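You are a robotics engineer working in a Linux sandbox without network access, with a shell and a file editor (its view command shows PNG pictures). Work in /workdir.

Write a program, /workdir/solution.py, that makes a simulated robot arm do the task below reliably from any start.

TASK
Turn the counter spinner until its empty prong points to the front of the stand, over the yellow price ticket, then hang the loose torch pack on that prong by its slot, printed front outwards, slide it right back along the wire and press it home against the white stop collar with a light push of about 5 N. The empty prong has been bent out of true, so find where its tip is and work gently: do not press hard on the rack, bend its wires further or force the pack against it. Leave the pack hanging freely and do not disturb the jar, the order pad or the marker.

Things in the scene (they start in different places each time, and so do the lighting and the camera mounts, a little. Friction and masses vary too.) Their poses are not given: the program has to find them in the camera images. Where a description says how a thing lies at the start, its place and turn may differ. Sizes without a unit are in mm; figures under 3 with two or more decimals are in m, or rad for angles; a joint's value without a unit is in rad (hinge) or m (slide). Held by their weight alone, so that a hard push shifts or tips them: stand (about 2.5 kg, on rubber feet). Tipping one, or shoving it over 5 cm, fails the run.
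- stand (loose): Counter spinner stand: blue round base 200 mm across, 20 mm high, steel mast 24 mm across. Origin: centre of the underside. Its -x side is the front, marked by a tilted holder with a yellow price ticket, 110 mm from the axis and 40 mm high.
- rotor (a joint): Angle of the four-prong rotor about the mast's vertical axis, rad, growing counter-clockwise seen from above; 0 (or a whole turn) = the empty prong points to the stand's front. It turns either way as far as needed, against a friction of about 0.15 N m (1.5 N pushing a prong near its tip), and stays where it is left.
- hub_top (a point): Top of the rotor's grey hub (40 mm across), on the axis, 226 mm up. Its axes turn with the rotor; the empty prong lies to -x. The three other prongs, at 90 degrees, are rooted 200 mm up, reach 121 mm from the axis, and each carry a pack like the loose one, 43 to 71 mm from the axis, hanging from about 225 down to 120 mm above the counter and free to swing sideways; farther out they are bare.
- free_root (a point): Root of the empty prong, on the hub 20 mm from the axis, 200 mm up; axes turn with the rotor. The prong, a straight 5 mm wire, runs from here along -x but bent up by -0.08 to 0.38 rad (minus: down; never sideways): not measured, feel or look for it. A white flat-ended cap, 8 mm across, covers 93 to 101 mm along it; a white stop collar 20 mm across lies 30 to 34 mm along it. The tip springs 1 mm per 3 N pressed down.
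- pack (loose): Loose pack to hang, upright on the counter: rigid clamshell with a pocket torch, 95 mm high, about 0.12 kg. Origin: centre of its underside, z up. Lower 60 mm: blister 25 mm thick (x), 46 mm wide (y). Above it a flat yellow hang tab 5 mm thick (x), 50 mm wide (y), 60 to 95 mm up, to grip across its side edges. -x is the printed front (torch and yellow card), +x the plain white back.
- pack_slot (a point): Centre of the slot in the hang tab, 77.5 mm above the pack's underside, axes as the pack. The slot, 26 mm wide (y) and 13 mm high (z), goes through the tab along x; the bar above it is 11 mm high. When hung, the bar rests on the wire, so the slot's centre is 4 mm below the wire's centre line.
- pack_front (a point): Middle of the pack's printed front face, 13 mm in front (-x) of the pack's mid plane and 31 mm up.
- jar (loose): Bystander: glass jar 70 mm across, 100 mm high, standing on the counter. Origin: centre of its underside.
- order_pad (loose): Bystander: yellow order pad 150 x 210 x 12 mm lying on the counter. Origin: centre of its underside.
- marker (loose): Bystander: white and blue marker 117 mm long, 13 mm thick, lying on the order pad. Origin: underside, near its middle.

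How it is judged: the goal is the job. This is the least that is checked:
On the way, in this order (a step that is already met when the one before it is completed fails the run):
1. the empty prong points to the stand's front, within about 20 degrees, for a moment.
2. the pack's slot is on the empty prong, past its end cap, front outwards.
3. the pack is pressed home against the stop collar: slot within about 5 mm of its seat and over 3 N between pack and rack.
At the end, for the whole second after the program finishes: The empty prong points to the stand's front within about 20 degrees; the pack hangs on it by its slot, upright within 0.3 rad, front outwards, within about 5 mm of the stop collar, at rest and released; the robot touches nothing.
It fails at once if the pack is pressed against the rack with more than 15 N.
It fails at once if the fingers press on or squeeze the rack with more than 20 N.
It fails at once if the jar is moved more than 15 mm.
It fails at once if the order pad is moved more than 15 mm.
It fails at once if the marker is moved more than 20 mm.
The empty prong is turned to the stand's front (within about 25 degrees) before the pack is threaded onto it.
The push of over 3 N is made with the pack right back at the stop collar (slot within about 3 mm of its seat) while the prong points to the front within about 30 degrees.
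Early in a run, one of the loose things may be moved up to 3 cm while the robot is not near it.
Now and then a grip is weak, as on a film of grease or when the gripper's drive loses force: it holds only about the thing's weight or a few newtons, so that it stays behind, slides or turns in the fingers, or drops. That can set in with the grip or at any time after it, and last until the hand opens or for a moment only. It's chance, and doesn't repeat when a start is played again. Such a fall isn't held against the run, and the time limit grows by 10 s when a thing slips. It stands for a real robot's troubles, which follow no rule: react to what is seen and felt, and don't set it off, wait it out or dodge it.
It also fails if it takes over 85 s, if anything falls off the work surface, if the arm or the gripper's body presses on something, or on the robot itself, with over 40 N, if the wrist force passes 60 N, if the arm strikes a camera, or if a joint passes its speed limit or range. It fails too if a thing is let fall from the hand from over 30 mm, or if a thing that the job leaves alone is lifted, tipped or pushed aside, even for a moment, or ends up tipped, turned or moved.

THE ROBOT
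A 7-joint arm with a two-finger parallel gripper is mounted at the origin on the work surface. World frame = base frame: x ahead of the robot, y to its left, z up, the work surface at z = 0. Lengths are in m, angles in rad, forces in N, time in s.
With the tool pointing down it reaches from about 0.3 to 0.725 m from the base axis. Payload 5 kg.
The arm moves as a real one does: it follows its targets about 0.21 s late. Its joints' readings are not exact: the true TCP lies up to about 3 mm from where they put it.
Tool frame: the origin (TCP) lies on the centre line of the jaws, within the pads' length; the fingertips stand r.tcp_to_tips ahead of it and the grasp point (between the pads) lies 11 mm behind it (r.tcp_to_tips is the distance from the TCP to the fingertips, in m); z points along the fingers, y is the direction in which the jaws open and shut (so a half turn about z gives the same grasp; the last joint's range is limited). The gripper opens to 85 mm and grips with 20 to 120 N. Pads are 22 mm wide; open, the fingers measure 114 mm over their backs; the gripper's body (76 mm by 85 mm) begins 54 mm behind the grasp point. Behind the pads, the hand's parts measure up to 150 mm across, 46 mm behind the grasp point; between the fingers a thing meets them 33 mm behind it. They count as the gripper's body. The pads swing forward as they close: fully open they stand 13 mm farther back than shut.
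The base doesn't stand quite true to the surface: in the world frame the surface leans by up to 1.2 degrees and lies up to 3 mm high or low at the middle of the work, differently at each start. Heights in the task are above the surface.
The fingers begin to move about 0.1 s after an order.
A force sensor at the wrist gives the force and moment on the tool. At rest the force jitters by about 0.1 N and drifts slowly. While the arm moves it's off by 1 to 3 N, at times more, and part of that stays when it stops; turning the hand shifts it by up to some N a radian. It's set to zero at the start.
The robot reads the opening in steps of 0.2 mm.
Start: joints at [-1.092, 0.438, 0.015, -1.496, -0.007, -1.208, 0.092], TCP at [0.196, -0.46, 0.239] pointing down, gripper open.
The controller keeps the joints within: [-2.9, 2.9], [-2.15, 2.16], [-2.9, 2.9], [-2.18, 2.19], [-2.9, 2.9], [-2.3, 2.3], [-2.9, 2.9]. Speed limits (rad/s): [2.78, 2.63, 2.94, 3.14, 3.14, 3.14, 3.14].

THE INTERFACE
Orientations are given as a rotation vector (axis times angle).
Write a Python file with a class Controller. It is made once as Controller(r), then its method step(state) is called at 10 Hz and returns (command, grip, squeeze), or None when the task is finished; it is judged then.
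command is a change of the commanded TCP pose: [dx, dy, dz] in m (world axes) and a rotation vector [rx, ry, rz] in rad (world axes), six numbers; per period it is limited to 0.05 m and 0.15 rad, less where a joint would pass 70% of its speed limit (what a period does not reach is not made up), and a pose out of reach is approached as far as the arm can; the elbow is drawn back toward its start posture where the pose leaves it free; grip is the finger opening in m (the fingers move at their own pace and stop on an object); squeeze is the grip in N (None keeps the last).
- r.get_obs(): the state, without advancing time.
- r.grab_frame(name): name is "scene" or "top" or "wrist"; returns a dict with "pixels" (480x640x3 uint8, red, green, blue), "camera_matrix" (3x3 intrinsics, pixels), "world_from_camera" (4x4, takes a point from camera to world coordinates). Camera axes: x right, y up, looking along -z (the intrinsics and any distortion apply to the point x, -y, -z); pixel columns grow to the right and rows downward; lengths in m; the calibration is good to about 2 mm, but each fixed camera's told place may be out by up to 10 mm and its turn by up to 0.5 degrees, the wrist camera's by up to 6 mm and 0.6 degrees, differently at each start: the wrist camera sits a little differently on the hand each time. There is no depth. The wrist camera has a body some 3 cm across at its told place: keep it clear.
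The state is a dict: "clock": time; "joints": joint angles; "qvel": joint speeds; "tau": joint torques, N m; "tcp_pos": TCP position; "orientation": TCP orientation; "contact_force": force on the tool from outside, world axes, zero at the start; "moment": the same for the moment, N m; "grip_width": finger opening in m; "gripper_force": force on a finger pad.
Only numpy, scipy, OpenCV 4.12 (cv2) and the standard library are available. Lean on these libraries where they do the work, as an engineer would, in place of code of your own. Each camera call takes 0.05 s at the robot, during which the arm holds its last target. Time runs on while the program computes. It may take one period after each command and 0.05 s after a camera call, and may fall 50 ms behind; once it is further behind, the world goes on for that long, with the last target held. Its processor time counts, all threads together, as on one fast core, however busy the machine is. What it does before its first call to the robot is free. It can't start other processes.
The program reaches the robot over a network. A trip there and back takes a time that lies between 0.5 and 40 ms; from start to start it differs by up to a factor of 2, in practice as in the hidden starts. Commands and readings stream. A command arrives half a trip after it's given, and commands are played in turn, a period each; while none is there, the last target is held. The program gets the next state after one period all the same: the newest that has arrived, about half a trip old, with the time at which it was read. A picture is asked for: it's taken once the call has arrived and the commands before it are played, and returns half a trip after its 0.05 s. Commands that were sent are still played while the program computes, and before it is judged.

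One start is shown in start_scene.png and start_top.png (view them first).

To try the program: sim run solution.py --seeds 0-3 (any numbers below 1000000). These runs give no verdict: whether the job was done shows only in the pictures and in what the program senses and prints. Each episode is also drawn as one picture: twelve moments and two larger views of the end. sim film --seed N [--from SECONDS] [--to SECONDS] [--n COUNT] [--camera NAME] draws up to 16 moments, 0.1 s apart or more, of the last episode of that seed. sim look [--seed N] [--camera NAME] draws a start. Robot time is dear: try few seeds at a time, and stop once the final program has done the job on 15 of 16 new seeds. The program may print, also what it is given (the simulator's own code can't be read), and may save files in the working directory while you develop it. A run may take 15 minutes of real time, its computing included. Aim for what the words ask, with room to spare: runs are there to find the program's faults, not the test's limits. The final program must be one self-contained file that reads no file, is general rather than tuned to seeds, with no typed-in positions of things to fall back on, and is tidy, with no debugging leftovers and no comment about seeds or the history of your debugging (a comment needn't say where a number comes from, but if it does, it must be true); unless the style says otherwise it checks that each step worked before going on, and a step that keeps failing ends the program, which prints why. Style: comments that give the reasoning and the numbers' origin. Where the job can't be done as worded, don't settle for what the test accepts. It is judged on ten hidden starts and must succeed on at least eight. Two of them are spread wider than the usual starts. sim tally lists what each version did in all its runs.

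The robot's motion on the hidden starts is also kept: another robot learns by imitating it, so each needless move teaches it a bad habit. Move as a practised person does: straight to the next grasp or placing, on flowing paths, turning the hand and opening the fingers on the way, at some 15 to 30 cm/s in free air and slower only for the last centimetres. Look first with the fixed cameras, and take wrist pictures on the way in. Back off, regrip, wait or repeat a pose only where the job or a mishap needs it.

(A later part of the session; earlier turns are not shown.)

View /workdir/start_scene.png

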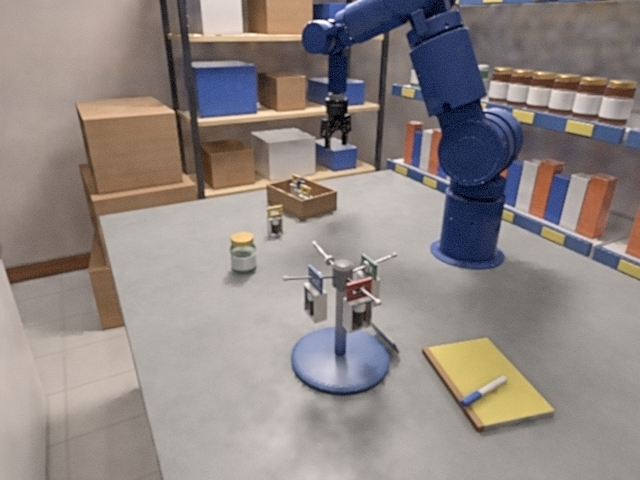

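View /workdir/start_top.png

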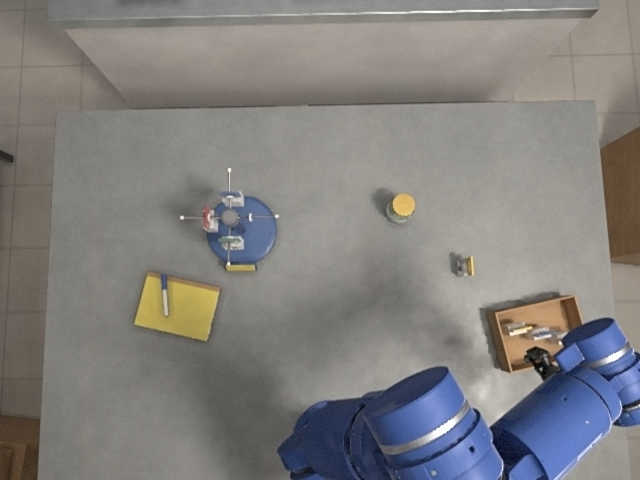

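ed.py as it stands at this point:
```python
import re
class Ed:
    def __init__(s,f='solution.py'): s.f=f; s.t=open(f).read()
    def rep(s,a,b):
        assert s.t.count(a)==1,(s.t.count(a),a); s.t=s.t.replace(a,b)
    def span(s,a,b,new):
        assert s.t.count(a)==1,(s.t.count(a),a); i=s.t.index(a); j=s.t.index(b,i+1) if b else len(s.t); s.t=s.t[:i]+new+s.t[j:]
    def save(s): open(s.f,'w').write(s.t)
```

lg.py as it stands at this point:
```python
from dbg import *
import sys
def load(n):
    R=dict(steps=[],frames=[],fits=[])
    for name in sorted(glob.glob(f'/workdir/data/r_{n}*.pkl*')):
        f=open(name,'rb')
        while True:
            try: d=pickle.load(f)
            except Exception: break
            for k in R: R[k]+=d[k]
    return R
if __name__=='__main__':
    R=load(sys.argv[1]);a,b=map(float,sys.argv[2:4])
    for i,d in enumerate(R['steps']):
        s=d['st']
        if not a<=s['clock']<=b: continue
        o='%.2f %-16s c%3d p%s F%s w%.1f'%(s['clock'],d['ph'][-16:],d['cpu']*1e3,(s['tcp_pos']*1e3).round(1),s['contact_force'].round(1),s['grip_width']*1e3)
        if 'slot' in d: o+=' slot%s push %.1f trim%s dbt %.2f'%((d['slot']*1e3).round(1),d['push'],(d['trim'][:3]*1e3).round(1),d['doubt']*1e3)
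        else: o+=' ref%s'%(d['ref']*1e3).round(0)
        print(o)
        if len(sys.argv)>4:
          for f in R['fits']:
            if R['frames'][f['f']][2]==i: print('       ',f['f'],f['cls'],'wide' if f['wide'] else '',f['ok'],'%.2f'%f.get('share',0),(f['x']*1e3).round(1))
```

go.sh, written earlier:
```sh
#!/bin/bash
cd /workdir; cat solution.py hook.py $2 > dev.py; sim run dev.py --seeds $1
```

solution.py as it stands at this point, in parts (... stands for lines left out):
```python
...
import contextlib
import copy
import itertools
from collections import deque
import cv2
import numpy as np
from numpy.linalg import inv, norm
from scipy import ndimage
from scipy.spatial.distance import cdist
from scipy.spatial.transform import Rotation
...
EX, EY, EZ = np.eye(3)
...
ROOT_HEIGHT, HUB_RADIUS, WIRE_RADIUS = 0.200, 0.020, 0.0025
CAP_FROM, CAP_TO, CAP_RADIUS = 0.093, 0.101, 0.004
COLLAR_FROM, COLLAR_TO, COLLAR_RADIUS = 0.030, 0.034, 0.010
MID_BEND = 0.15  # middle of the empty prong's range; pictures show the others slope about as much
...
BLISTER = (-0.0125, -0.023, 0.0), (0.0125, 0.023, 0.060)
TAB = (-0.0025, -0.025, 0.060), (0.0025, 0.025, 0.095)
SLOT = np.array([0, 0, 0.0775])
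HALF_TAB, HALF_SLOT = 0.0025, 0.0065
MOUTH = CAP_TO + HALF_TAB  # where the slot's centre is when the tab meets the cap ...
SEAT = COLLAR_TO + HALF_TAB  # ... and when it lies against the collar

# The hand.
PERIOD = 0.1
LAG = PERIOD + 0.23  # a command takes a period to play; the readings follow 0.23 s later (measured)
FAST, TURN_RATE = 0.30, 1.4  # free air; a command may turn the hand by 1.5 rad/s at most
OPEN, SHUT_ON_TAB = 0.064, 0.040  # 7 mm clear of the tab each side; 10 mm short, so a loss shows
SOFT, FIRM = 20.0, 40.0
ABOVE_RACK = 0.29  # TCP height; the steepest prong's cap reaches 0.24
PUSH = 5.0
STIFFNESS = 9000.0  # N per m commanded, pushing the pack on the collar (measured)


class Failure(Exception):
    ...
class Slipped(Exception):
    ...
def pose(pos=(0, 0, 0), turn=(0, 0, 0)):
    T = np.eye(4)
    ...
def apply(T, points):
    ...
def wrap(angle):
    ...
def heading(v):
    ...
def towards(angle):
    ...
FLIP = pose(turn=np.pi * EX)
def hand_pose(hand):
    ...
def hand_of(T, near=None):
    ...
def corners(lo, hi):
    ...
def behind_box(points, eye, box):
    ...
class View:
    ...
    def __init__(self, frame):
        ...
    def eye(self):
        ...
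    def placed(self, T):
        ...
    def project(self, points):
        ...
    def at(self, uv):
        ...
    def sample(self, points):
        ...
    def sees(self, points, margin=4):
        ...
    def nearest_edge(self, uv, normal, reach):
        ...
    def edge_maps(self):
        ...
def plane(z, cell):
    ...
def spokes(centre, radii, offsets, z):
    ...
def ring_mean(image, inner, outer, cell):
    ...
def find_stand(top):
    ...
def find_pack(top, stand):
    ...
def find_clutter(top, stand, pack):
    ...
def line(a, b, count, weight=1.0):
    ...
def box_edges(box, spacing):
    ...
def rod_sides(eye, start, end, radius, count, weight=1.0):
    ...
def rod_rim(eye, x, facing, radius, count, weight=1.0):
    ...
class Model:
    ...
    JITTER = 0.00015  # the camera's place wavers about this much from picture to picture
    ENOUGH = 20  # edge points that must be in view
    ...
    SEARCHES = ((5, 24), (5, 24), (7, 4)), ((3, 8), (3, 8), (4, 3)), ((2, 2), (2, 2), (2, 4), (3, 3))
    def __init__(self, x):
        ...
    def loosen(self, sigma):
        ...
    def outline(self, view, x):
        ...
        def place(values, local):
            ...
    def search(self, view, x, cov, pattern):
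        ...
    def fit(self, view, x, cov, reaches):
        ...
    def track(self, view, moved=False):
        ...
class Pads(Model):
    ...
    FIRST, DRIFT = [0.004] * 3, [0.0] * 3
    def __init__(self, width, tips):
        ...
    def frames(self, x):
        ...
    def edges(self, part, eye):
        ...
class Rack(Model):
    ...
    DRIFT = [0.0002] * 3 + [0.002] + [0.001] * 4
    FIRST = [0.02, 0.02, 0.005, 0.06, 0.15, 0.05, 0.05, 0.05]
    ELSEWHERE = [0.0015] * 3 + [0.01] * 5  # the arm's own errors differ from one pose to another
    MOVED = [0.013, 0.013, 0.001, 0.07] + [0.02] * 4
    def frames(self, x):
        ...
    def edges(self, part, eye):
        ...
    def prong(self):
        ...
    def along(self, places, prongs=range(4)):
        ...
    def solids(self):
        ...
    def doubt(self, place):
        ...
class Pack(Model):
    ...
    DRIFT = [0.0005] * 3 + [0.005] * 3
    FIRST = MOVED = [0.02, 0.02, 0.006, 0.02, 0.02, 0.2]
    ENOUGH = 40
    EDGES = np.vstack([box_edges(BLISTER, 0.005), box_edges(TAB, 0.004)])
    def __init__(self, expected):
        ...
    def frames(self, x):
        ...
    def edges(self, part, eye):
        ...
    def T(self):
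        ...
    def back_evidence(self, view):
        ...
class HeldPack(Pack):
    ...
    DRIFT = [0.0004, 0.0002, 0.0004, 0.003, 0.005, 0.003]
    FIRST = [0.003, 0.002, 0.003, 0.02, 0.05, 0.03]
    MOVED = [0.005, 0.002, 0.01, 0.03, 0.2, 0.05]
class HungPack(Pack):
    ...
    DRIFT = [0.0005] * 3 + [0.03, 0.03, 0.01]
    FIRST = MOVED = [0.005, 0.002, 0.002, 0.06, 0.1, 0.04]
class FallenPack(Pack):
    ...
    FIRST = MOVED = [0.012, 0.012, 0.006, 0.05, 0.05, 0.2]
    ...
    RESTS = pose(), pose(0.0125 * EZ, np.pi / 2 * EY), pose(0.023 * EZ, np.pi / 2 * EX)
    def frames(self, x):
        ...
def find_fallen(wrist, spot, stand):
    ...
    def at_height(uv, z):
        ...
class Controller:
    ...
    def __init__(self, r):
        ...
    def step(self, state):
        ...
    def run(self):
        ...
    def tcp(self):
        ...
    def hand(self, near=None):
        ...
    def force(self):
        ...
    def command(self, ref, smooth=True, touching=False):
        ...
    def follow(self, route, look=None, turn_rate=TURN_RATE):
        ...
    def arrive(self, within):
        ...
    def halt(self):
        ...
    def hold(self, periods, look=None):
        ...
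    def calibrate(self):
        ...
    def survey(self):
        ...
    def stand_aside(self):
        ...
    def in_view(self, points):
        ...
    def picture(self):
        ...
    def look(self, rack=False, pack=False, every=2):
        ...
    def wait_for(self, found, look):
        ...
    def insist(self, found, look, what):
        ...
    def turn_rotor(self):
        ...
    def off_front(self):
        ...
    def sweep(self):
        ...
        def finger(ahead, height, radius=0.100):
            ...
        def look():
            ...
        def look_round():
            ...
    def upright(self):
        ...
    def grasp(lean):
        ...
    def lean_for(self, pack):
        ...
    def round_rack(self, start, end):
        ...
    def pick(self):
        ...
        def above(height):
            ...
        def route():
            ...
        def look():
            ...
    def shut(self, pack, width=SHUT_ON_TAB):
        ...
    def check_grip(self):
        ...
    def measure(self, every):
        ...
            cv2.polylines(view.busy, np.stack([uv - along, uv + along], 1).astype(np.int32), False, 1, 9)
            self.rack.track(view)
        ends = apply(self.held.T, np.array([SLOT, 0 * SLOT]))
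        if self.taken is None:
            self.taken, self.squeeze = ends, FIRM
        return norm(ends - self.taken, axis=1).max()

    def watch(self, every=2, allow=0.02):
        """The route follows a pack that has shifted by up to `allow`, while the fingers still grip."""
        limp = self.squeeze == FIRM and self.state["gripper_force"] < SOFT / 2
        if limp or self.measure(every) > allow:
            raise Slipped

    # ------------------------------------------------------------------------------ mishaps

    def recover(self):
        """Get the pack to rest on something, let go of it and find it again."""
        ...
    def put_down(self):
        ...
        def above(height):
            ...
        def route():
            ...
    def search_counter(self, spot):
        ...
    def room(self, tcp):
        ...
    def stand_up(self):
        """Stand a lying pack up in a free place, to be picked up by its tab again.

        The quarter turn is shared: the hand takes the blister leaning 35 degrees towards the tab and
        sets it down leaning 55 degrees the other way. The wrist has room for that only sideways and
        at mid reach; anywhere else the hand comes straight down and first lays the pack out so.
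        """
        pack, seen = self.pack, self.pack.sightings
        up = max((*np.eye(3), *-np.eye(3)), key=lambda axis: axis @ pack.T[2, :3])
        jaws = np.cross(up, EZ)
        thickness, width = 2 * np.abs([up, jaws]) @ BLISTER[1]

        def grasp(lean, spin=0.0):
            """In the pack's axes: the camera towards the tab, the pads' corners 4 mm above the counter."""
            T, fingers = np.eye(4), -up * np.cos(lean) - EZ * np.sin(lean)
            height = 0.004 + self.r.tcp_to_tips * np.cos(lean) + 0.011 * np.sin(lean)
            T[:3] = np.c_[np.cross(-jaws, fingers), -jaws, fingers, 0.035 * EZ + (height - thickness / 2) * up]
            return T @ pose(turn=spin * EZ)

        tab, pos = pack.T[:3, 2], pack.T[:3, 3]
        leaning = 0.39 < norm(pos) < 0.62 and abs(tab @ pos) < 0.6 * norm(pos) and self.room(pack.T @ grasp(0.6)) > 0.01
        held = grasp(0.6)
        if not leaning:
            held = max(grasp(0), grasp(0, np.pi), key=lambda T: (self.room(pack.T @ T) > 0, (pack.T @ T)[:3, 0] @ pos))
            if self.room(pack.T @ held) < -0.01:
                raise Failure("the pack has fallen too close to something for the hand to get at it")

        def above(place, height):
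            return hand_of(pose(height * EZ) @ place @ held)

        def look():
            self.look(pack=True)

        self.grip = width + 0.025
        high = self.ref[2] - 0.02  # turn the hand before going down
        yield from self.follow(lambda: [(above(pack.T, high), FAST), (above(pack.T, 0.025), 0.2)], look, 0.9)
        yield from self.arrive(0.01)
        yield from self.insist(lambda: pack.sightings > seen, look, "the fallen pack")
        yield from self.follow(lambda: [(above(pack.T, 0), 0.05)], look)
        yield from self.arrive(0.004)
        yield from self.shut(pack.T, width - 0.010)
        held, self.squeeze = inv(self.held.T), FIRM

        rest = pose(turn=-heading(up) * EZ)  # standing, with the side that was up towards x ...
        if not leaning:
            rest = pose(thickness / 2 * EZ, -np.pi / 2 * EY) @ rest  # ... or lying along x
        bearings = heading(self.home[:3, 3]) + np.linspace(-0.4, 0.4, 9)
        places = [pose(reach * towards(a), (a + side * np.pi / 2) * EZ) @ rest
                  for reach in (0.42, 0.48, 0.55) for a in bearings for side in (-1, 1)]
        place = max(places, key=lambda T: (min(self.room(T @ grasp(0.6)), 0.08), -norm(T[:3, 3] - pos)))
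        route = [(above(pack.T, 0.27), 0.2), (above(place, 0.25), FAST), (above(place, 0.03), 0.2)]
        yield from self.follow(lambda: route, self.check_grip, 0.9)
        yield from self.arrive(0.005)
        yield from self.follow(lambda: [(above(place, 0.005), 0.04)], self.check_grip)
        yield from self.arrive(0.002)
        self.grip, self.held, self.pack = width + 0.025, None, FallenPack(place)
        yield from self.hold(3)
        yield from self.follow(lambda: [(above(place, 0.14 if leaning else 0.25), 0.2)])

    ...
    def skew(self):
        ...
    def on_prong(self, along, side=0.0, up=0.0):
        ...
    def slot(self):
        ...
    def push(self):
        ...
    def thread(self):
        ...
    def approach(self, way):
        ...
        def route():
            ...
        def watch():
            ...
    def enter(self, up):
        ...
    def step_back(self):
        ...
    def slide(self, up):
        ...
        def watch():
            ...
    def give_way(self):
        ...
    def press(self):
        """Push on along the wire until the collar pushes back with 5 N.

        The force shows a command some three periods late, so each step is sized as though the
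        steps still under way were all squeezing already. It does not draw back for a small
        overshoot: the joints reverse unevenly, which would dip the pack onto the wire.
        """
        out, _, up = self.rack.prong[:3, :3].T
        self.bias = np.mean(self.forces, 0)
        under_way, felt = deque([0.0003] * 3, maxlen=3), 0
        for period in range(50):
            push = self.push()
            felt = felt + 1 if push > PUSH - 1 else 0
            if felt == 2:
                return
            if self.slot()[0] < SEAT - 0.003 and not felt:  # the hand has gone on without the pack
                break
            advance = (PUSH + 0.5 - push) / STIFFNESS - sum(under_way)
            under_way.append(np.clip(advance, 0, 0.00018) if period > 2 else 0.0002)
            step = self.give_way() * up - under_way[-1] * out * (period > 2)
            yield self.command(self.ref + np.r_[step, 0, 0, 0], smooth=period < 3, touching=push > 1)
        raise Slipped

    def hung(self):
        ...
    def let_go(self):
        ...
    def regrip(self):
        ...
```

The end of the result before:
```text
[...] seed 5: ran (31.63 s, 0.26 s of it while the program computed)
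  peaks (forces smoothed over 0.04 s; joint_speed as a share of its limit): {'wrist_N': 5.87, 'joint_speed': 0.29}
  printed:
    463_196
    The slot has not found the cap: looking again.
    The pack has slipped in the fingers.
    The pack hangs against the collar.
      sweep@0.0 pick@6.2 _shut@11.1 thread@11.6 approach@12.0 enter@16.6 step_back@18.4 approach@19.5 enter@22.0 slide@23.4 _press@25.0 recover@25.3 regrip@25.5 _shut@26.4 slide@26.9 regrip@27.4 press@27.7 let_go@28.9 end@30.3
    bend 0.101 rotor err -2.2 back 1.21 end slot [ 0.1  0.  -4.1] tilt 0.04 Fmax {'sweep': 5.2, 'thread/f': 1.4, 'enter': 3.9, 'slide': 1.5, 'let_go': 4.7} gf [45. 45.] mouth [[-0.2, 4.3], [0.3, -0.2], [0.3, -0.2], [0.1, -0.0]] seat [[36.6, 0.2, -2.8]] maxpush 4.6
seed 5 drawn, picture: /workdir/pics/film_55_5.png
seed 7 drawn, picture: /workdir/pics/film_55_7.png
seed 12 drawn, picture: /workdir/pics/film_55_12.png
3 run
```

```bash
cd /workdir && python3 - <<'E'
from ed import Ed
e=Ed()
e.rep('''    def watch(self, every=2, allow=0.02):
        """The route follows a pack that has shifted by up to `allow`, while the fingers still grip."""
        limp = self.squeeze == FIRM and self.state["gripper_force"] < SOFT / 2
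        if limp or self.measure(every) > allow:
''','''    def limp(self):
        """The pads press with a fraction of what was asked for: no push can be made like that."""
        return self.squeeze == FIRM and self.state["gripper_force"] < SOFT / 2

    def watch(self, every=2, allow=0.02):
        """The route follows a pack that has shifted by up to `allow`, while the fingers still grip."""
        if self.limp() or self.measure(every) > allow:
''')
e.rep("""            if self.slot()[0] < SEAT - 0.003 and not felt:  # the hand has gone on without the pack
                break
""","""            gone_on = self.slot()[0] < SEAT - 0.003  # the hand has left the pack behind
            if not felt and (gone_on or self.limp()):
                break
""")
e.rep("""        leaning = 0.39 < norm(pos) < 0.62 and abs(tab @ pos) < 0.6 * norm(pos) and self.room(pack.T @ grasp(0.6)) > 0.01
        held = grasp(0.6)
        if not leaning:
            held = max(grasp(0), grasp(0, np.pi), key=lambda T: (self.room(pack.T @ T) > 0, (pack.T @ T)[:3, 0] @ pos))
""","""        sideways, leaned = abs(tab @ pos) < 0.6 * norm(pos), grasp(np.radians(35))
        leaning = sideways and 0.39 < norm(pos) < 0.62 and self.room(pack.T @ leaned) > 0.01
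        held = leaned
        if not leaning:  # of the two ways round, one with room, and best with the last joint at mid range
            held = max(grasp(0), grasp(0, np.pi),
                       key=lambda T: (self.room(pack.T @ T) > 0, (pack.T @ T)[:3, 0] @ pos))
""")
e.rep("self.room(T @ grasp(0.6))","self.room(T @ leaned)")
e.rep("look, 0.9)","look, LEAN_RATE)");e.rep("self.check_grip, 0.9)","self.check_grip, LEAN_RATE)")
e.rep("OPEN, SHUT_ON_TAB =","LEAN_RATE = 0.9  # leaning far over, the wrist's joints turn faster than the hand does\nOPEN, SHUT_ON_TAB =")
e.rep("""        bearings = heading(self.home""","""        # The nearest place with 80 mm to spare (the clutter may be 2 cm out, and nudged 3 cm since).
        bearings = heading(self.home""")
e.save()
E
awk 'length>118{print FILENAME":"FNR": "length}' solution.py; python3 -m pyflakes solution.py 2>&1 | head; sed -n '/# -* mishaps/,/# -* hanging/p' solution.py; sed -n '/def enter/,/def step_back/p' solution.py
```

```bash
cd /workdir && rm -f data/r_*; ./go.sh 100-103
```

```text
    # ------------------------------------------------------------------------------ mishaps

    def recover(self):
        """Get the pack to rest on something, let go of it and find it again."""
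        if self.threaded:
            self.pack = self.hung()
        else:
            self.halt()
            self.pack, self.back = Pack(self.home), 1.0
            with contextlib.suppress(Slipped):  # it may have gone already
                yield from self.put_down()
        spot = self.tcp()[:3, 3] * [1, 1, 0]
        self.grip, self.held = OPEN, None
        yield from self.hold(2)
        if not self.threaded:
            if norm(spot[:2] - self.home[:2, 3]) < 0.04:
                yield from self.hold(3, lambda: self.look(pack=True))
            if not self.pack.sightings:
                yield from self.search_counter(spot)

    def put_down(self):
        start = self.ref

        def above(height):
            return hand_of(pose(height * EZ) @ self.home @ inv(self.held.T), self.yaw_at_home)

        def route():
            far = norm(start[:2] - self.home[:2, 3]) > 0.03
            way = self.round_rack(start, above(0.13)) + [(above(0.13), FAST)] if far else []
            return way + [(above(0.012), 0.2), (above(0.002), 0.06)]

        yield from self.follow(route, lambda: self.measure(2))
        yield from self.arrive(0.003)

    def search_counter(self, spot):
        """Look down on where the pack fell. The picture is wider than it is high, so if the pack
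        is not in it, turn the hand a quarter turn and look once more."""
        print("The pack has fallen: looking for it.")
        up = np.r_[self.ref[:2], ABOVE_RACK, self.ref[3:]]
        yield from self.follow(lambda: [(up, 0.25)])
        for turn in (0, -np.sign(up[3] - heading(spot)) * np.pi / 2):
            over = np.r_[spot[:2], ABOVE_RACK, up[3] + turn, 0, 0]
            yield from self.follow(lambda: [(over, FAST)])
            yield from self.arrive(0.02)
            self.pack, self.back = find_fallen(self.picture(), spot, self.rack.x[:2]), 0.0
            if self.pack:
                return
        raise Failure("the fallen pack is not to be seen")

    def room(self, tcp):
        """The least gap, seen from above, between the hand and what it could meet going down to there."""
        # Circles round the camera, the fingers' links, and the hand's axis from fingertips to wrist.
        axis = np.outer([0, 0.12, 0.2, 0.28, 0.36], -EZ)
        parts = apply(tcp, np.vstack([self.mount[:3, 3], [0, -0.035, -0.055], [0, 0.035, -0.055], axis]))
        radii = np.array([0.025, 0.035, 0.035, 0.04, 0.05, 0.05, 0.06, 0.09])
        wires = self.rack.along(np.linspace(0, CAP_TO, 11))[:, :2]
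        gaps = [cdist(parts[:, :2], things).min(1) - radii for things in (wires, self.clutter)]
        under = parts[:, 2] - radii
        return min(gaps[0][under < 0.25].min(), gaps[1][under < 0.11].min())  # a cap's height; the jar's

    def stand_up(self):
        """Stand a lying pack up in a free place, to be picked up by its tab again.

        The quarter turn is shared: the hand takes the blister leaning 35 degrees towards the tab and
        sets it down leaning 55 degrees the other way. The wrist has room for that only sideways and
        at mid reach; anywhere else the hand comes straight down and first lays the pack out so.
        """
        pack, seen = self.pack, self.pack.sightings
        up = max((*np.eye(3), *-np.eye(3)), key=lambda axis: axis @ pack.T[2, :3])
        jaws = np.cross(up, EZ)
        thickness, width = 2 * np.abs([up, jaws]) @ BLISTER[1]

        def grasp(lean, spin=0.0):
            """In the pack's axes: the camera towards the tab, the pads' corners 4 mm above the counter."""
            T, fingers = np.eye(4), -up * np.cos(lean) - EZ * np.sin(lean)
            height = 0.004 + self.r.tcp_to_tips * np.cos(lean) + 0.011 * np.sin(lean)
            T[:3] = np.c_[np.cross(-jaws, fingers), -jaws, fingers, 0.035 * EZ + (height - thickness / 2) * up]
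            return T @ pose(turn=spin * EZ)

        tab, pos = pack.T[:3, 2], pack.T[:3, 3]
        sideways, leaned = abs(tab @ pos) < 0.6 * norm(pos), grasp(np.radians(35))
        leaning = sideways and 0.39 < norm(pos) < 0.62 and self.room(pack.T @ leaned) > 0.01
        held = leaned
        if not leaning:  # of the two ways round, one with room, and best with the last joint at mid range
            held = max(grasp(0), grasp(0, np.pi),
                       key=lambda T: (self.room(pack.T @ T) > 0, (pack.T @ T)[:3, 0] @ pos))
            if self.room(pack.T @ held) < -0.01:
                raise Failure("the pack has fallen too close to something for the hand to get at it")

        def above(place, height):
            return hand_of(pose(height * EZ) @ place @ held)

        def look():
            self.look(pack=True)

        self.grip = width + 0.025
        high = self.ref[2] - 0.02  # turn the hand before going down
        yield from self.follow(lambda: [(above(pack.T, high), FAST), (above(pack.T, 0.025), 0.2)], look, LEAN_RATE)
        yield from self.arrive(0.01)
        yield from self.insist(lambda: pack.sightings > seen, look, "the fallen pack")
        yield from self.follow(lambda: [(above(pack.T, 0), 0.05)], look)
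        yield from self.arrive(0.004)
        yield from self.shut(pack.T, width - 0.010)
        held, self.squeeze = inv(self.held.T), FIRM

        rest = pose(turn=-heading(up) * EZ)  # standing, with the side that was up towards x ...
        if not leaning:
            rest = pose(thickness / 2 * EZ, -np.pi / 2 * EY) @ rest  # ... or lying along x
        # The nearest place with 80 mm to spare (the clutter may be 2 cm out, and nudged 3 cm since).
        bearings = heading(self.home[:3, 3]) + np.linspace(-0.4, 0.4, 9)
        places = [pose(reach * towards(a), (a + side * np.pi / 2) * EZ) @ rest
                  for reach in (0.42, 0.48, 0.55) for a in bearings for side in (-1, 1)]
        place = max(places, key=lambda T: (min(self.room(T @ leaned), 0.08), -norm(T[:3, 3] - pos)))
        route = [(above(pack.T, 0.27), 0.2), (above(place, 0.25), FAST), (above(place, 0.03), 0.2)]
        yield from self.follow(lambda: route, self.check_grip, LEAN_RATE)
        yield from self.arrive(0.005)
        yield from self.follow(lambda: [(above(place, 0.005), 0.04)], self.check_grip)
        yield from self.arrive(0.002)
        self.grip, self.held, self.pack = width + 0.025, None, FallenPack(place)
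        yield from self.hold(3)
        yield from self.follow(lambda: [(above(place, 0.14 if leaning else 0.25), 0.2)])

    # ------------------------------------------------------------------------------ hanging
    def enter(self, up):
        """Feel the slot over the cap, and say whether it went.

        It sets off from 8 mm out once it is lined up, and then keeps an even 15 mm/s, at which the
        joints run truer than when creeping. The arm stops too late to rely on the force alone,
        so the target goes only 1.5 mm past the cap's face until the slot has followed it there.
        """
        along, self.bias = MOUTH + 0.010, np.mean(self.forces, 0)
        for _ in range(70):
            past = CAP_RADIUS * abs(self.skew())  # a skewed tab's far edge meets the cap this much later
            slot = self.slot() - [MOUTH, 0, up]
            lined_up = abs(slot[1]) < 0.005 and abs(slot[2]) < 0.0012 + max(slot[0] - 0.009, 0) / 8
            self.check_grip()
            if slot[0] > 0.006:
                self.watch()
            if self.push() > 2.5 and along < MOUTH + 0.008:
                yield self.command(self.on_prong(MOUTH + 0.008, up=up), smooth=False, touching=True)
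                return False
            if slot[0] < -0.0008 - past and along < MOUTH:
                return True
            if along != MOUTH + 0.008 or lined_up:
                stop = MOUTH + 0.008 if along > MOUTH + 0.008 and not lined_up else MOUTH - 0.0015 - past
                along = max(along - 0.0015, stop)
            yield self.command(self.on_prong(along, up=up), touching=self.push() > 1.5)
        return False

    def step_back(self):
```

```text
seed 100: ran (24.24 s, 0.78 s of it while the program computed)
  peaks (forces smoothed over 0.04 s; joint_speed as a share of its limit): {'wrist_N': 6.26, 'joint_speed': 0.41}
  printed:
    607_007
    The pack hangs against the collar.
      sweep@0.0 pick@6.5 thread@11.7 approach@12.1 enter@16.2 slide@17.7 press@19.4 let_go@21.5 end@22.9
    bend 0.200 rotor err -0.4 back 1.75 end slot [ 1.5 -0.4 -4.6] tilt 0.05 Fmax {'sweep': 4.1, 'thread/f': 1.7, 'enter': 1.3, 'slide': 1.4, 'let_go': 5.6} gf [45. 45.] mouth [[0.2, 0.2], [-0.3, -0.2], [-0.2, 0.3]] seat [[37.5, -0.1, -2.1]] maxpush 5.9
seed 101: ran (22.87 s, 0.53 s of it while the program computed)
  peaks (forces smoothed over 0.04 s; joint_speed as a share of its limit): {'wrist_N': 6.37, 'joint_speed': 0.49}
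  printed:
    634_067
    The pack hangs against the collar.
      sweep@0.0 pick@7.1 thread@11.0 approach@11.4 enter@15.3 slide@16.9 press@18.5 let_go@20.1 end@21.6
    bend 0.327 rotor err 0.9 back -1.81 end slot [-1.4  0.  -3.5] tilt 0.11 Fmax {'sweep': 4.7, 'thread/f': 1.8, 'enter': 1.5, 'slide': 6.8, 'let_go': 7.2} gf [45. 45.] mouth [[0.3, -1.2], [0.2, -1.0], [-0.3, 0.1]] seat [[37.1, 0.1, -2.4]] maxpush 6.8
seed 102: ran (25.07 s, 0.31 s of it while the program computed)
  peaks (forces smoothed over 0.04 s; joint_speed as a share of its limit): {'wrist_N': 5.59, 'joint_speed': 0.31}
  printed:
    577_241
    The pack hangs against the collar.
      sweep@0.0 pick@7.7 thread@12.1 approach@12.6 enter@16.4 slide@17.6 press@19.2 let_go@22.3 end@23.8
    bend 0.133 rotor err 0.8 back -1.17 end slot [-1.2  0.3 -2.9] tilt 0.04 Fmax {'sweep': 4.0, 'thread/f': 1.2, 'enter': 1.2, 'slide': 1.2, 'let_go': 4.6} gf [45. 45.] mouth [[1.2, 0.3], [1.5, 0.0], [1.6, 0.2]] seat [[35.1, 1.0, -2.1]] maxpush 4.7
seed 103: ran (23.86 s, 0.46 s of it while the program computed)
  peaks (forces smoothed over 0.04 s; joint_speed as a share of its limit): {'wrist_N': 6.99, 'joint_speed': 0.36}
  printed:
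    448_121
    The pack hangs against the collar.
      sweep@0.0 pick@6.4 thread@11.3 approach@11.7 enter@16.5 slide@17.9 press@19.5 let_go@21.1 end@22.6
    bend -0.035 rotor err -0.8 back 1.32 end slot [ 0.1  0.1 -3.8] tilt 0.03 Fmax {'sweep': 3.6, 'thread/f': 1.7, 'enter': 1.7, 'slide': 1.7, 'let_go': 7.3} gf [45. 45.] mouth [[0.0, -0.2], [0.1, -0.2], [-0.0, -0.0]] seat [[36.6, 0.4, -2.9]] maxpush 7.2
seed 100 drawn, picture: /workdir/pics/film_59_100.png
seed 101 drawn, picture: /workdir/pics/film_59_101.png
seed 102 drawn, picture: /workdir/pics/film_59_102.png
seed 103 drawn, picture: /workdir/pics/film_59_103.png
4 run
```

View /workdir/pics/film_59_103.png

```bash
cd /workdir && export OPENBLAS_NUM_THREADS=1; python3 lg.py 634_067 16.8 20.3 | cut -c1-170; python3 lg.py 577_241 19 23 | cut -c1-170; python3 lg.py 607_007 6.4 12.2 | cut -c1-150
```

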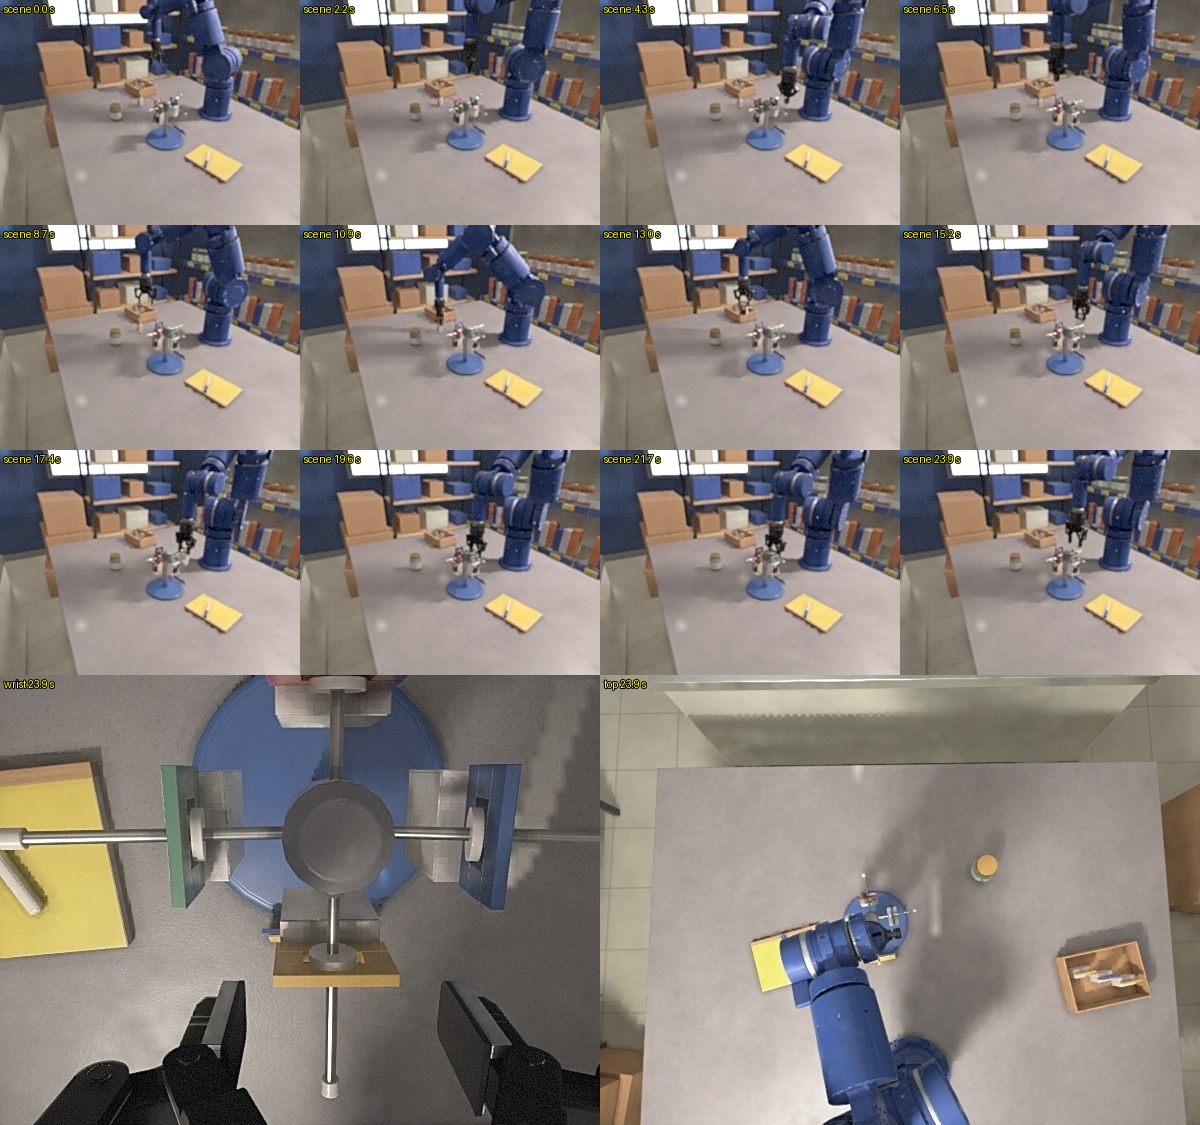

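```text
16.82 thread/enter     c  6 p[488.2  52.1 218.4] F[-0.5 -0.3 -1.1] w49.2 slot[102.6   0.2  -1. ] push -0.2 trim[0.7 0.4 0.4] dbt 0.29
16.93 ead/slide/follow c105 p[489.8  52.4 218.8] F[-0.8 -0.4 -1. ] w49.2 slot[101.3  -0.   -0.1] push 0.1 trim[0.6 0.4 0.4] dbt 0.35
17.09 ead/slide/follow c  8 p[490.9  52.7 218.7] F[-0.8 -0.4 -0.7] w49.2 slot[100.2  -0.3   0.1] push 0.2 trim[0.2 0.3 0.5] dbt 0.35
17.19 ead/slide/follow c  8 p[491.3  52.6 218.6] F[-0.9 -0.6 -0.9] w49.2 slot[99.7 -0.2  0.2] push 0.2 trim[-0.2  0.3  0.6] dbt 0.35
17.29 ead/slide/follow c142 p[492.3  52.5 219.4] F[-1.  -0.5 -1. ] w49.2 slot[99.1 -0.1  1.3] push 0.3 trim[-0.4  0.3  0.4] dbt 0.38
17.46 ead/slide/follow c  7 p[495.7  52.9 221.4] F[-4.  -0.5 -5.4] w49.2 slot[96.5 -0.4  4.3] push 1.8 trim[-0.3  0.2 -0.4] dbt 0.38
17.56 ead/slide/follow c  8 p[498.2  52.8 220.4] F[-2.7 -0.4 -4.6] w49.2 slot[93.9 -0.1  4.1] push 0.8 trim[-0.5  0.2 -1.1] dbt 0.38
17.66 ead/slide/follow c 87 p[502.7  52.7 217.6] F[-0.5 -0.5 -1. ] w49.2 slot[88.7  0.1  2.9] push -0.2 trim[-0.7  0.3 -1.4] dbt 0.40
17.82 ead/slide/follow c 11 p[510.6  53.3 211.2] F[-0.1 -0.1 -0.8] w49.2 slot[79.1 -0.3 -0.6] push -0.4 trim[-0.6  0.2 -1.3] dbt 0.40
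17.93 ead/slide/follow c  8 p[514.1  53.2 208.8] F[-1.2 -0.5 -1.1] w49.2 slot[75.   0.1 -1.7] push 0.5 trim[-0.5  0.3 -1.1] dbt 0.40
18.02 ead/slide/follow c129 p[519.6  53.2 207.4] F[-0.7 -0.9 -0.8] w49.2 slot[69.3  0.1 -1.3] push 0.1 trim[-0.5  0.3 -1.1] dbt 0.39
18.19 ead/slide/follow c  7 p[529.3  54.2 203.5] F[-0.6 -0.1 -1.3] w49.2 slot[58.8 -0.5 -2. ] push -0.1 trim[-0.4  0.3 -1. ] dbt 0.39
18.29 ead/slide/follow c  5 p[532.7  54.1 201.4] F[-1.  -0.6 -1.1] w49.2 slot[54.9 -0.2 -2.9] push 0.3 trim[-0.3  0.3 -0.8] dbt 0.39
18.39 ead/slide/follow c  3 p[537.   53.9 200.2] F[-0.8 -0.7 -0.5] w49.2 slot[50.5  0.1 -2.6] push 0.3 trim[-0.2  0.3 -0.7] dbt 0.39
18.49 press            c  6 p[541.   54.2 199. ] F[-0.4 -0.5 -1. ] w49.2 slot[46.3 -0.  -2.4] push -0.3 trim[-0.2  0.3 -0.7] dbt 0.39
18.59 press            c  3 p[543.8  54.5 197.8] F[-0.5 -0.8 -0.9] w49.2 slot[43.2 -0.2 -2.7] push -0.1 trim[-0.2  0.3 -0.7] dbt 0.39
18.69 press            c  4 p[545.5  54.4 197. ] F[-0.6 -0.8 -0.8] w49.2 slot[41.3 -0.1 -2.9] push -0.0 trim[-0.1  0.3 -0.6] dbt 0.39
18.79 press            c  3 p[546.7  54.3 196.8] F[-0.6 -0.7 -0.9] w49.2 slot[40.1  0.1 -2.7] push -0.0 trim[-0.1  0.3 -0.6] dbt 0.39
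18.89 press            c  3 p[547.6  54.3 196.8] F[-0.7 -0.6 -1. ] w49.2 slot[39.3  0.1 -2.4] push 0.0 trim[-0.1  0.3 -0.6] dbt 0.39
18.99 press            c  3 p[548.1  54.4 196.7] F[-0.5 -0.5 -1. ] w49.2 slot[38.8  0.  -2.3] push -0.2 trim[-0.   0.3 -0.6] dbt 0.39
19.09 press            c  5 p[548.4  54.4 196.7] F[-0.6 -0.7 -1. ] w49.2 slot[38.5  0.  -2.3] push -0.1 trim[-0.   0.3 -0.6] dbt 0.39
19.19 press            c  3 p[548.6  54.4 196.6] F[-0.8 -0.6 -1.1] w49.2 slot[38.3  0.  -2.3] push 0.1 trim[-0.   0.3 -0.6] dbt 0.39
19.29 press            c  2 p[548.8  54.4 196.5] F[-0.8 -0.7 -1.1] w49.2 slot[38.1  0.  -2.3] push 0.0 trim[-0.   0.3 -0.6] dbt 0.39
19.39 press            c  7 p[549.   54.4 196.4] F[-0.6 -0.6 -1. ] w49.2 slot[37.9  0.  -2.3] push -0.0 trim[-0.   0.3 -0.6] dbt 0.39
19.49 press            c  7 p[549.2  54.5 196.3] F[-0.6 -0.6 -1. ] w49.2 slot[37.7  0.  -2.4] push -0.0 trim[-0.   0.3 -0.6] dbt 0.39
19.59 press            c  6 p[549.4  54.5 196.3] F[-0.8 -0.6 -1.1] w49.2 slot[37.5  0.  -2.4] push 0.0 trim[-0.1  0.3 -0.6] dbt 0.39
19.69 press            c  3 p[549.4  54.5 196.2] F[-1.4 -0.5 -0.6] w49.2 slot[37.4  0.  -2.4] push 0.8 trim[-0.1  0.3 -0.6] dbt 0.39
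19.79 press            c  4 p[549.5  54.5 196.2] F[-2.2 -0.6 -0.2] w49.2 slot[37.3  0.  -2.4] push 1.7 trim[-0.1  0.3 -0.6] dbt 0.39
19.89 press            c  3 p[549.6  54.5 196.1] F[-3.4 -0.6  0.3] w49.2 slot[37.2  0.  -2.4] push 2.9 trim[-0.1  0.3 -0.6] dbt 0.39
19.99 press            c  5 p[549.7  54.5 196.1] F[-4.6 -0.6  0.8] w49.2 slot[37.1  0.1 -2.4] push 4.3 trim[-0.1  0.3 -0.6] dbt 0.39
20.09 let_go           c  4 p[549.8  54.5 196. ] F[-5.9 -0.8  1.4] w49.2 ref[550.  55. 196.  43. 235.   3.]
20.19 let_go           c  0 p[549.9  54.5 196. ] F[-6.9 -0.7  1.8] w49.2 ref[550.  55. 196.  43. 235.   3.]
20.29 let_go           c  0 p[550.2  54.4 195.9] F[-0.6 -0.4  0.2] w50.2 ref[550.  55. 196.  43. 235.   3.]
19.01 ead/slide/follow c 10 p[472.1 235.8 191.6] F[-0.2 -0.2 -1. ] w49.2 slot[54.6  0.  -1.9] push 0.0 trim[-0.2  0.8 -0.4] dbt 0.42
19.11 ead/slide/follow c  6 p[476.7 235.7 191.2] F[ 0.4  0.2 -1.1] w49.2 slot[50.1 -0.2 -1.7] push -0.5 trim[-0.2  0.8 -0.4] dbt 0.42
19.21 press            c  4 p[480.7 235.6 190.7] F[ 0.6 -0.2 -1.1] w49.2 slot[46.  -0.3 -1.7] push -0.4 trim[-0.2  0.7 -0.5] dbt 0.42
19.31 press            c  3 p[483.5 235.3 189.9] F[ 0.2 -0.2 -1.1] w49.2 slot[43.2 -0.3 -2.1] push -0.0 trim[-0.2  0.7 -0.4] dbt 0.42
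19.41 press            c  3 p[485.2 235.2 189.5] F[ 0.1  0.  -0.9] w49.2 slot[41.3 -0.3 -2.2] push 0.1 trim[-0.2  0.7 -0.4] dbt 0.42
19.51 press            c  3 p[486.4 235.1 189.5] F[ 0.2 -0.  -0.9] w49.2 slot[40.1 -0.3 -2.1] push -0.0 trim[-0.1  0.6 -0.4] dbt 0.42
19.61 press            c  3 p[487.2 235.1 189.5] F[ 0.3  0.2 -0.9] w49.2 slot[39.4 -0.4 -2. ] push -0.1 trim[-0.1  0.6 -0.5] dbt 0.42
19.71 press            c  8 p[487.7 235.1 189.5] F[-0.   0.1 -0.9] w49.2 slot[38.9 -0.4 -2. ] push 0.2 trim[-0.   0.5 -0.5] dbt 0.42
19.81 press            c  4 p[487.9 235.2 189.4] F[-0.1  0.1 -1. ] w49.2 slot[38.7 -0.5 -2. ] push 0.3 trim[-0.   0.4 -0.5] dbt 0.42
19.91 press            c  3 p[488.1 235.2 189.3] F[ 0.   0.1 -0.9] w49.2 slot[38.5 -0.5 -2.1] push 0.2 trim[-0.   0.3 -0.5] dbt 0.42
20.01 press            c  2 p[488.3 235.2 189.2] F[ 0.1  0.1 -1. ] w49.2 slot[38.3 -0.6 -2.2] push 0.1 trim[-0.   0.3 -0.5] dbt 0.42
20.11 press            c  2 p[488.5 235.3 189.1] F[ 0.1 -0.  -1. ] w49.2 slot[38.1 -0.6 -2.2] push 0.1 trim[ 0.   0.2 -0.5] dbt 0.42
20.21 press            c  3 p[488.6 235.3 189.1] F[ 0.1 -0.  -1. ] w49.2 slot[38.  -0.6 -2.2] push 0.1 trim[ 0.   0.1 -0.5] dbt 0.42
20.31 press            c  3 p[488.8 235.3 189.1] F[ 0.1 -0.  -1. ] w49.2 slot[37.8 -0.6 -2.2] push 0.1 trim[ 0.  -0.  -0.5] dbt 0.42
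20.41 press            c  3 p[488.9 235.3 189. ] F[-0.   0.1 -0.9] w49.2 slot[37.6 -0.7 -2.2] push 0.2 trim[ 0.  -0.1 -0.5] dbt 0.42
20.51 press            c  3 p[489.1 235.3 189. ] F[-0.1  0.1 -1. ] w49.2 slot[37.5 -0.6 -2.2] push 0.3 trim[ 0.  -0.2 -0.5] dbt 0.42
20.61 press            c  3 p[489.2 235.3 189. ] F[-0.2  0.1 -0.9] w49.2 slot[37.4 -0.7 -2.2] push 0.4 trim[ 0.1 -0.3 -0.5] dbt 0.42
20.71 press            c  3 p[489.3 235.3 189. ] F[-0.2  0.1 -1. ] w49.2 slot[37.2 -0.6 -2.2] push 0.3 trim[ 0.1 -0.4 -0.4] dbt 0.42
20.81 press            c  3 p[489.5 235.2 189. ] F[-0.2  0.1 -1.1] w49.2 slot[37.  -0.6 -2.2] push 0.3 trim[ 0.1 -0.5 -0.4] dbt 0.42
20.91 press            c  3 p[489.6 235.2 189. ] F[-0.3  0.3 -1.1] w49.2 slot[36.9 -0.6 -2.2] push 0.4 trim[ 0.1 -0.6 -0.4] dbt 0.42
21.01 press            c  3 p[490.  234.4 189. ] F[-0.4  0.1 -1. ] w49.2 slot[36.5  0.2 -2.1] push 0.6 trim[ 0.1 -0.5 -0.4] dbt 0.42
21.11 press            c  2 p[490.2 233.4 189.1] F[-1.2  0.6 -0.9] w49.2 slot[36.2  1.1 -2. ] push 1.5 trim[ 0.1 -0.5 -0.4] dbt 0.42
21.21 press            c  4 p[490.4 233.3 189. ] F[-0.1  0.1 -2.6] w49.2 slot[36.   1.2 -2. ] push 0.1 trim[-0.  -0.1 -0.5] dbt 0.42
21.31 press            c  3 p[490.5 233.3 189. ] F[-0.6  0.1 -2.4] w49.2 slot[35.9  1.2 -2. ] push 0.5 trim[-0.1  0.1 -0.5] dbt 0.42
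21.41 press            c  3 p[490.7 233.4 189. ] F[-0.8  0.1 -2.6] w49.2 slot[35.7  1.1 -2.1] push 0.8 trim[-0.1  0.2 -0.5] dbt 0.42
21.51 press            c  2 p[490.8 233.8 188.9] F[-0.4 -0.1 -2.6] w49.2 slot[35.7  0.7 -2.1] push 0.3 trim[-0.2  0.3 -0.5] dbt 0.42
21.61 press            c  3 p[491.  234.1 188.9] F[-0.6 -0.  -2.5] w49.2 slot[35.5  0.4 -2.1] push 0.6 trim[-0.2  0.3 -0.5] dbt 0.42
21.71 press            c  3 p[491.1 234.1 188.9] F[-0.7  0.  -2.5] w49.2 slot[35.4  0.3 -2.1] push 0.7 trim[-0.2  0.3 -0.5] dbt 0.42
21.81 press            c  2 p[491.  234.1 188.9] F[ 0.2  0.3 -2.6] w49.2 slot[35.5  0.4 -2.1] push -0.2 trim[-0.2  0.4 -0.5] dbt 0.42
21.91 press            c  3 p[491.1 233.9 188.9] F[-0.7  0.6 -3. ] w49.2 slot[35.4  0.6 -2.1] push 0.7 trim[-0.2  0.5 -0.5] dbt 0.42
22.01 press            c  6 p[491.2 233.4 188.9] F[-2.4  1.3 -2.5] w49.2 slot[35.2  1.1 -2. ] push 2.4 trim[-0.2  0.5 -0.5] dbt 0.42
22.11 press            c  7 p[491.2 233.4 188.8] F[-3.3  1.2 -1.6] w49.2 slot[35.2  1.  -2.1] push 3.5 trim[-0.2  0.5 -0.5] dbt 0.42
22.21 press            c  5 p[491.3 233.4 188.8] F[-4.3  1.  -1.2] w49.2 slot[35.1  1.  -2.1] push 4.5 trim[-0.2  0.5 -0.5] dbt 0.42
22.31 let_go           c  6 p[491.3 233.5 188.8] F[-4.5  0.2 -0.9] w49.2 ref[491. 234. 189. -67.  50.  -0.]
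22.41 let_go           c  1 p[491.3 233.7 188.8] F[-4.2 -0.7 -1.5] w49.2 ref[491. 234. 189. -67.  50.  -0.]
22.51 let_go           c  1 p[491.6 233.8 189. ] F[0.2 0.1 0.1] w50.2 ref[491. 234. 189. -67.  50.  -0.]
22.61 let_go           c  0 p[491.9 234.  189.1] F[ 0.2  0.3 -0.2] w50.7 ref[491. 234. 189. -67.  50.  -0.]
22.71 let_go           c  1 p[491.9 234.  189.2] F[ 0.2  0.4 -0.2] w51.1 ref[491. 234. 189. -67.  50.  -0.]
22.81 let_go           c  0 p[491.9 234.  189.2] F[ 0.2  0.3 -0.2] w51.6 ref[491. 234. 189. -67.  50.  -0.]
22.91 let_go/follow    c  2 p[491.9 234.  189.1] F[ 0.3  0.2 -0.2] w52.1 ref[491. 234. 204. -67.  50.  -0.]
6.50 pick/follow      c  2 p[579.8 -59.6 314.2] F[0.5 0.5 0.9] w0.0 ref[586. -87. 311.  12.   0.  -0.]
6.60 pick/follow      c 61 p[579.8 -58.7 317.9] F[0.2 0.5 0.6] w0.0 ref[ 594. -114.  302.   12.    0.   -0.]
6.76 pick/follow      c  2 p[580.8 -59.1 320.8] F[ 0.1  0.8 -0.1] w19.5 ref[ 602. -142.  293.   12.    0.   -0.]
6.86 pick/follow      c 57 p[582.9 -63.3 321.9] F[0.3 1.7 1.2] w34.5 ref[ 610. -169.  284.   12.    0.   -0.]
7.03 pick/follow      c  2 p[588.6 -86.9 313.2] F[-0.1  0.4  0.1] w59.2 ref[ 614. -195.  270.   12.    0.   -0.]
7.12 pick/follow      c331 p[ 592.3 -104.4  305.7] F[ 0.1  1.  -0.3] w64.0 ref[ 614. -217.  250.   12.    0.   -0.]
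7.40 pick/follow      c  2 p[ 602.3 -154.2  286.6] F[-0.   0.3 -0.8] w64.0 ref[ 614. -239.  230.   12.    0.   -0.]
7.50 pick/follow      c145 p[ 605.1 -161.1  283.9] F[0.5 1.7 0.6] w64.0 ref[ 614. -241.  227. -128.   -0.   -0.]
7.67 pick/follow      c  3 p[ 610.1 -189.7  268.8] F[ 0.2 -0.4  0. ] w64.0 ref[ 613. -243.  224. -268.   -0.   -1.]
7.77 pick/follow      c 43 p[ 611.6 -205.2  255.9] F[ 0.4 -0.5 -0. ] w64.0 ref[ 612. -244.  221. -408.   -1.   -1.]
7.93 pick/follow      c  1 p[ 614.4 -223.4  238.3] F[ 0.5  0.3 -0. ] w64.0 ref[ 612. -246.  218. -548.   -1.   -1.]
8.03 pick/follow      c  1 p[ 613.7 -233.2  232.4] F[ 0.  -0.   0.3] w64.0 ref[ 611. -248.  216. -688.   -1.   -2.]
8.13 pick/follow      c  5 p[ 613.1 -239.2  227.5] F[-0.2  0.1  0. ] w64.0 ref[ 611. -250.  213. -828.   -1.   -2.]
8.23 pick/follow      c  2 p[ 611.6 -245.3  223.5] F[ 0.6 -0.   0.5] w64.0 ref[ 610. -252.  210. -968.   -2.   -2.]
8.33 pick/follow      c 32 p[ 610.3 -249.2  220.2] F[ 0.1 -0.7  0.4] w64.0 ref[  609.  -253.   207. -1108.    -2.    -3.]
8.50 pick/follow      c  3 p[ 609.2 -252.4  215.6] F[ 0.3 -0.1  0.2] w64.0 ref[  609.  -255.   204. -1248.    -2.    -3.]
8.60 pick/follow      c  2 p[ 609.  -253.1  213.4] F[ 0.1  0.3 -0.2] w64.0 ref[  608.  -257.   201. -1388.    -2.    -4.]
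8.70 pick/follow      c  3 p[ 608.9 -254.1  211.1] F[0.9 0.1 0. ] w64.0 ref[  607.  -259.   198. -1528.    -2.    -5.]
8.80 pick/follow      c  2 p[ 608.1 -256.   208.4] F[0.4 0.  0.1] w64.0 ref[  606.  -260.   195. -1668.    -2.    -5.]
8.90 pick/follow      c 64 p[ 607.3 -257.8  205.4] F[-0.1  0.2  0.2] w64.0 ref[  606.  -262.   192. -1808.    -4.    -6.]
9.07 pick/follow      c  5 p[ 606.  -260.6  200.8] F[-0.6 -0.3  0.6] w64.0 ref[  605.  -264.   189. -1948.    -5.    -7.]
9.17 pick/follow      c  4 p[ 605.7 -261.5  198.6] F[-0.7  0.4  0.1] w64.0 ref[  604.  -266.   186. -2088.    -6.    -7.]
9.27 pick/follow      c  3 p[ 605.4 -262.6  196.3] F[-0.1 -0.  -0.1] w64.0 ref[  603.  -268.   183. -2228.    -7.    -8.]
9.37 pick/follow      c  2 p[ 604.5 -264.5  193.5] F[-0.2  0.2 -0.2] w64.0 ref[  602.  -270.   180. -2368.    -8.    -8.]
9.47 pick/follow      c 45 p[ 603.6 -266.3  190.5] F[-0. -0.  1.] w64.0 ref[  601.  -272.   177. -2508.    -9.    -9.]
9.63 pick/follow      c  2 p[ 602.1 -269.2  185.8] F[-0.4 -0.1  0.2] w64.0 ref[  600.  -273.   174. -2648.   -10.   -10.]
9.73 pick/follow      c  2 p[ 601.7 -270.2  183.6] F[-0.3  0.3  0.4] w64.0 ref[  600.  -274.   173. -2692.   -10.   -11.]
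9.83 pick/follow      c 10 p[ 601.2 -271.4  181.3] F[-0.7 -0.4  0.3] w64.0 ref[  600.  -274.   152. -2692.   -10.   -11.]
9.93 pick/follow      c 46 p[ 600.2 -273.3  178.5] F[-0.8  0.8  0.7] w64.0 ref[  599.  -274.   132. -2692.    -9.   -11.]
10.10 pick/follow      c  6 p[ 600.9 -276.3  173.4] F[-1.1  0.3  0.2] w64.0 ref[  599.  -274.   112. -2691.    -9.   -11.]
10.20 pick/follow      c 36 p[ 602.8 -277.3  169.3] F[-1.   0.6  0.6] w64.0 ref[  599.  -273.    93. -2688.    -6.   -12.]
10.37 pick/follow      c  3 p[ 601.2 -277.7  152.6] F[-0.7  0.3  0.3] w64.0 ref[  599.  -273.    83. -2688.    -6.   -12.]
10.47 pick/follow      c 39 p[ 600.2 -277.7  140.6] F[-0.7 -0.   0.5] w64.0 ref[  599.  -274.    73. -2688.    -4.   -13.]
10.63 pick/follow      c  1 p[ 599.5 -274.3  116.2] F[-0.9  0.7 -0.6] w64.0 ref[  599.  -274.    63. -2687.    -3.   -13.]
10.73 pick/follow      c 76 p[ 600.9 -271.3  104.1] F[-1.1  0.6  0.8] w64.0 ref[  599.  -273.    60. -2683.    -4.   -13.]
10.90 pick/arrive      c  4 p[ 600.2 -270.6   85.3] F[-1.   0.8 -0.2] w64.0 ref[  599.  -273.    60. -2683.    -4.   -13.]
11.00 pick/arrive      c  2 p[ 599.7 -271.7   77.6] F[-0.4  0.5  0.4] w64.0 ref[  599.  -273.    60. -2683.    -4.   -13.]
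11.10 pick/arrive      c  1 p[ 599.7 -272.5   71.3] F[-0.6  0.5  0.3] w64.0 ref[  599.  -273.    60. -2683.    -4.   -13.]
11.20 pick/shut        c  2 p[ 599.4 -272.3   65.8] F[-0.5  0.7  0.1] w64.0 ref[  599.  -273.    62. -2683.    -4.   -13.]
11.30 pick/shut        c  1 p[ 599.3 -272.1   62.2] F[-0.6  0.7 -0.2] w64.0 ref[  599.  -273.    63. -2683.    -4.   -13.]
11.40 pick/shut        c  1 p[ 599.1 -272.1   60.5] F[-0.3  0.3  0.2] w64.0 ref[  599.  -273.    65. -2683.    -4.   -13.]
11.50 pick/shut        c  2 p[ 598.4 -272.    59.1] F[-0.2  0.5  0.3] w64.0 ref[  599.  -273.    66. -2683.    -4.   -13.]
11.60 pick/shut        c  0 p[ 597.9 -271.9   58. ] F[ 1.5 -3.3  1.1] w53.3 ref[  599.  -273.    68. -2683.    -4.   -13.]
11.70 thread/follow    c136 p[ 598.6 -272.    59.6] F[-0.5  0.6 -1.4] w49.7 slot[ -98.3  289.5 -105.6] push 0.4 trim[ 0.   1.  -0.1] dbt 1.51
11.87 thread/follow    c  3 p[ 601.  -272.8   65.3] F[-0.7  0.4 -0.9] w49.2 slot[-99.5 289.6 -99.4] push 0.6 trim[-0.4  0.9  0.1] dbt 1.51
11.97 thread/follow    c 55 p[ 600.6 -272.9   68.5] F[-0.5  0.5 -1. ] w49.2 slot[-98.4 290.  -96.5] push 0.4 trim[-0.5  0.9  0.1] dbt 1.51
12.13 /approach/follow c 15 p[ 598.2 -272.3   77.1] F[-0.4  0.4 -0.9] w49.2 slot[-94.3 290.1 -88.5] push 0.3 trim[-0.4  0.8  0.1] dbt 2.35
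```

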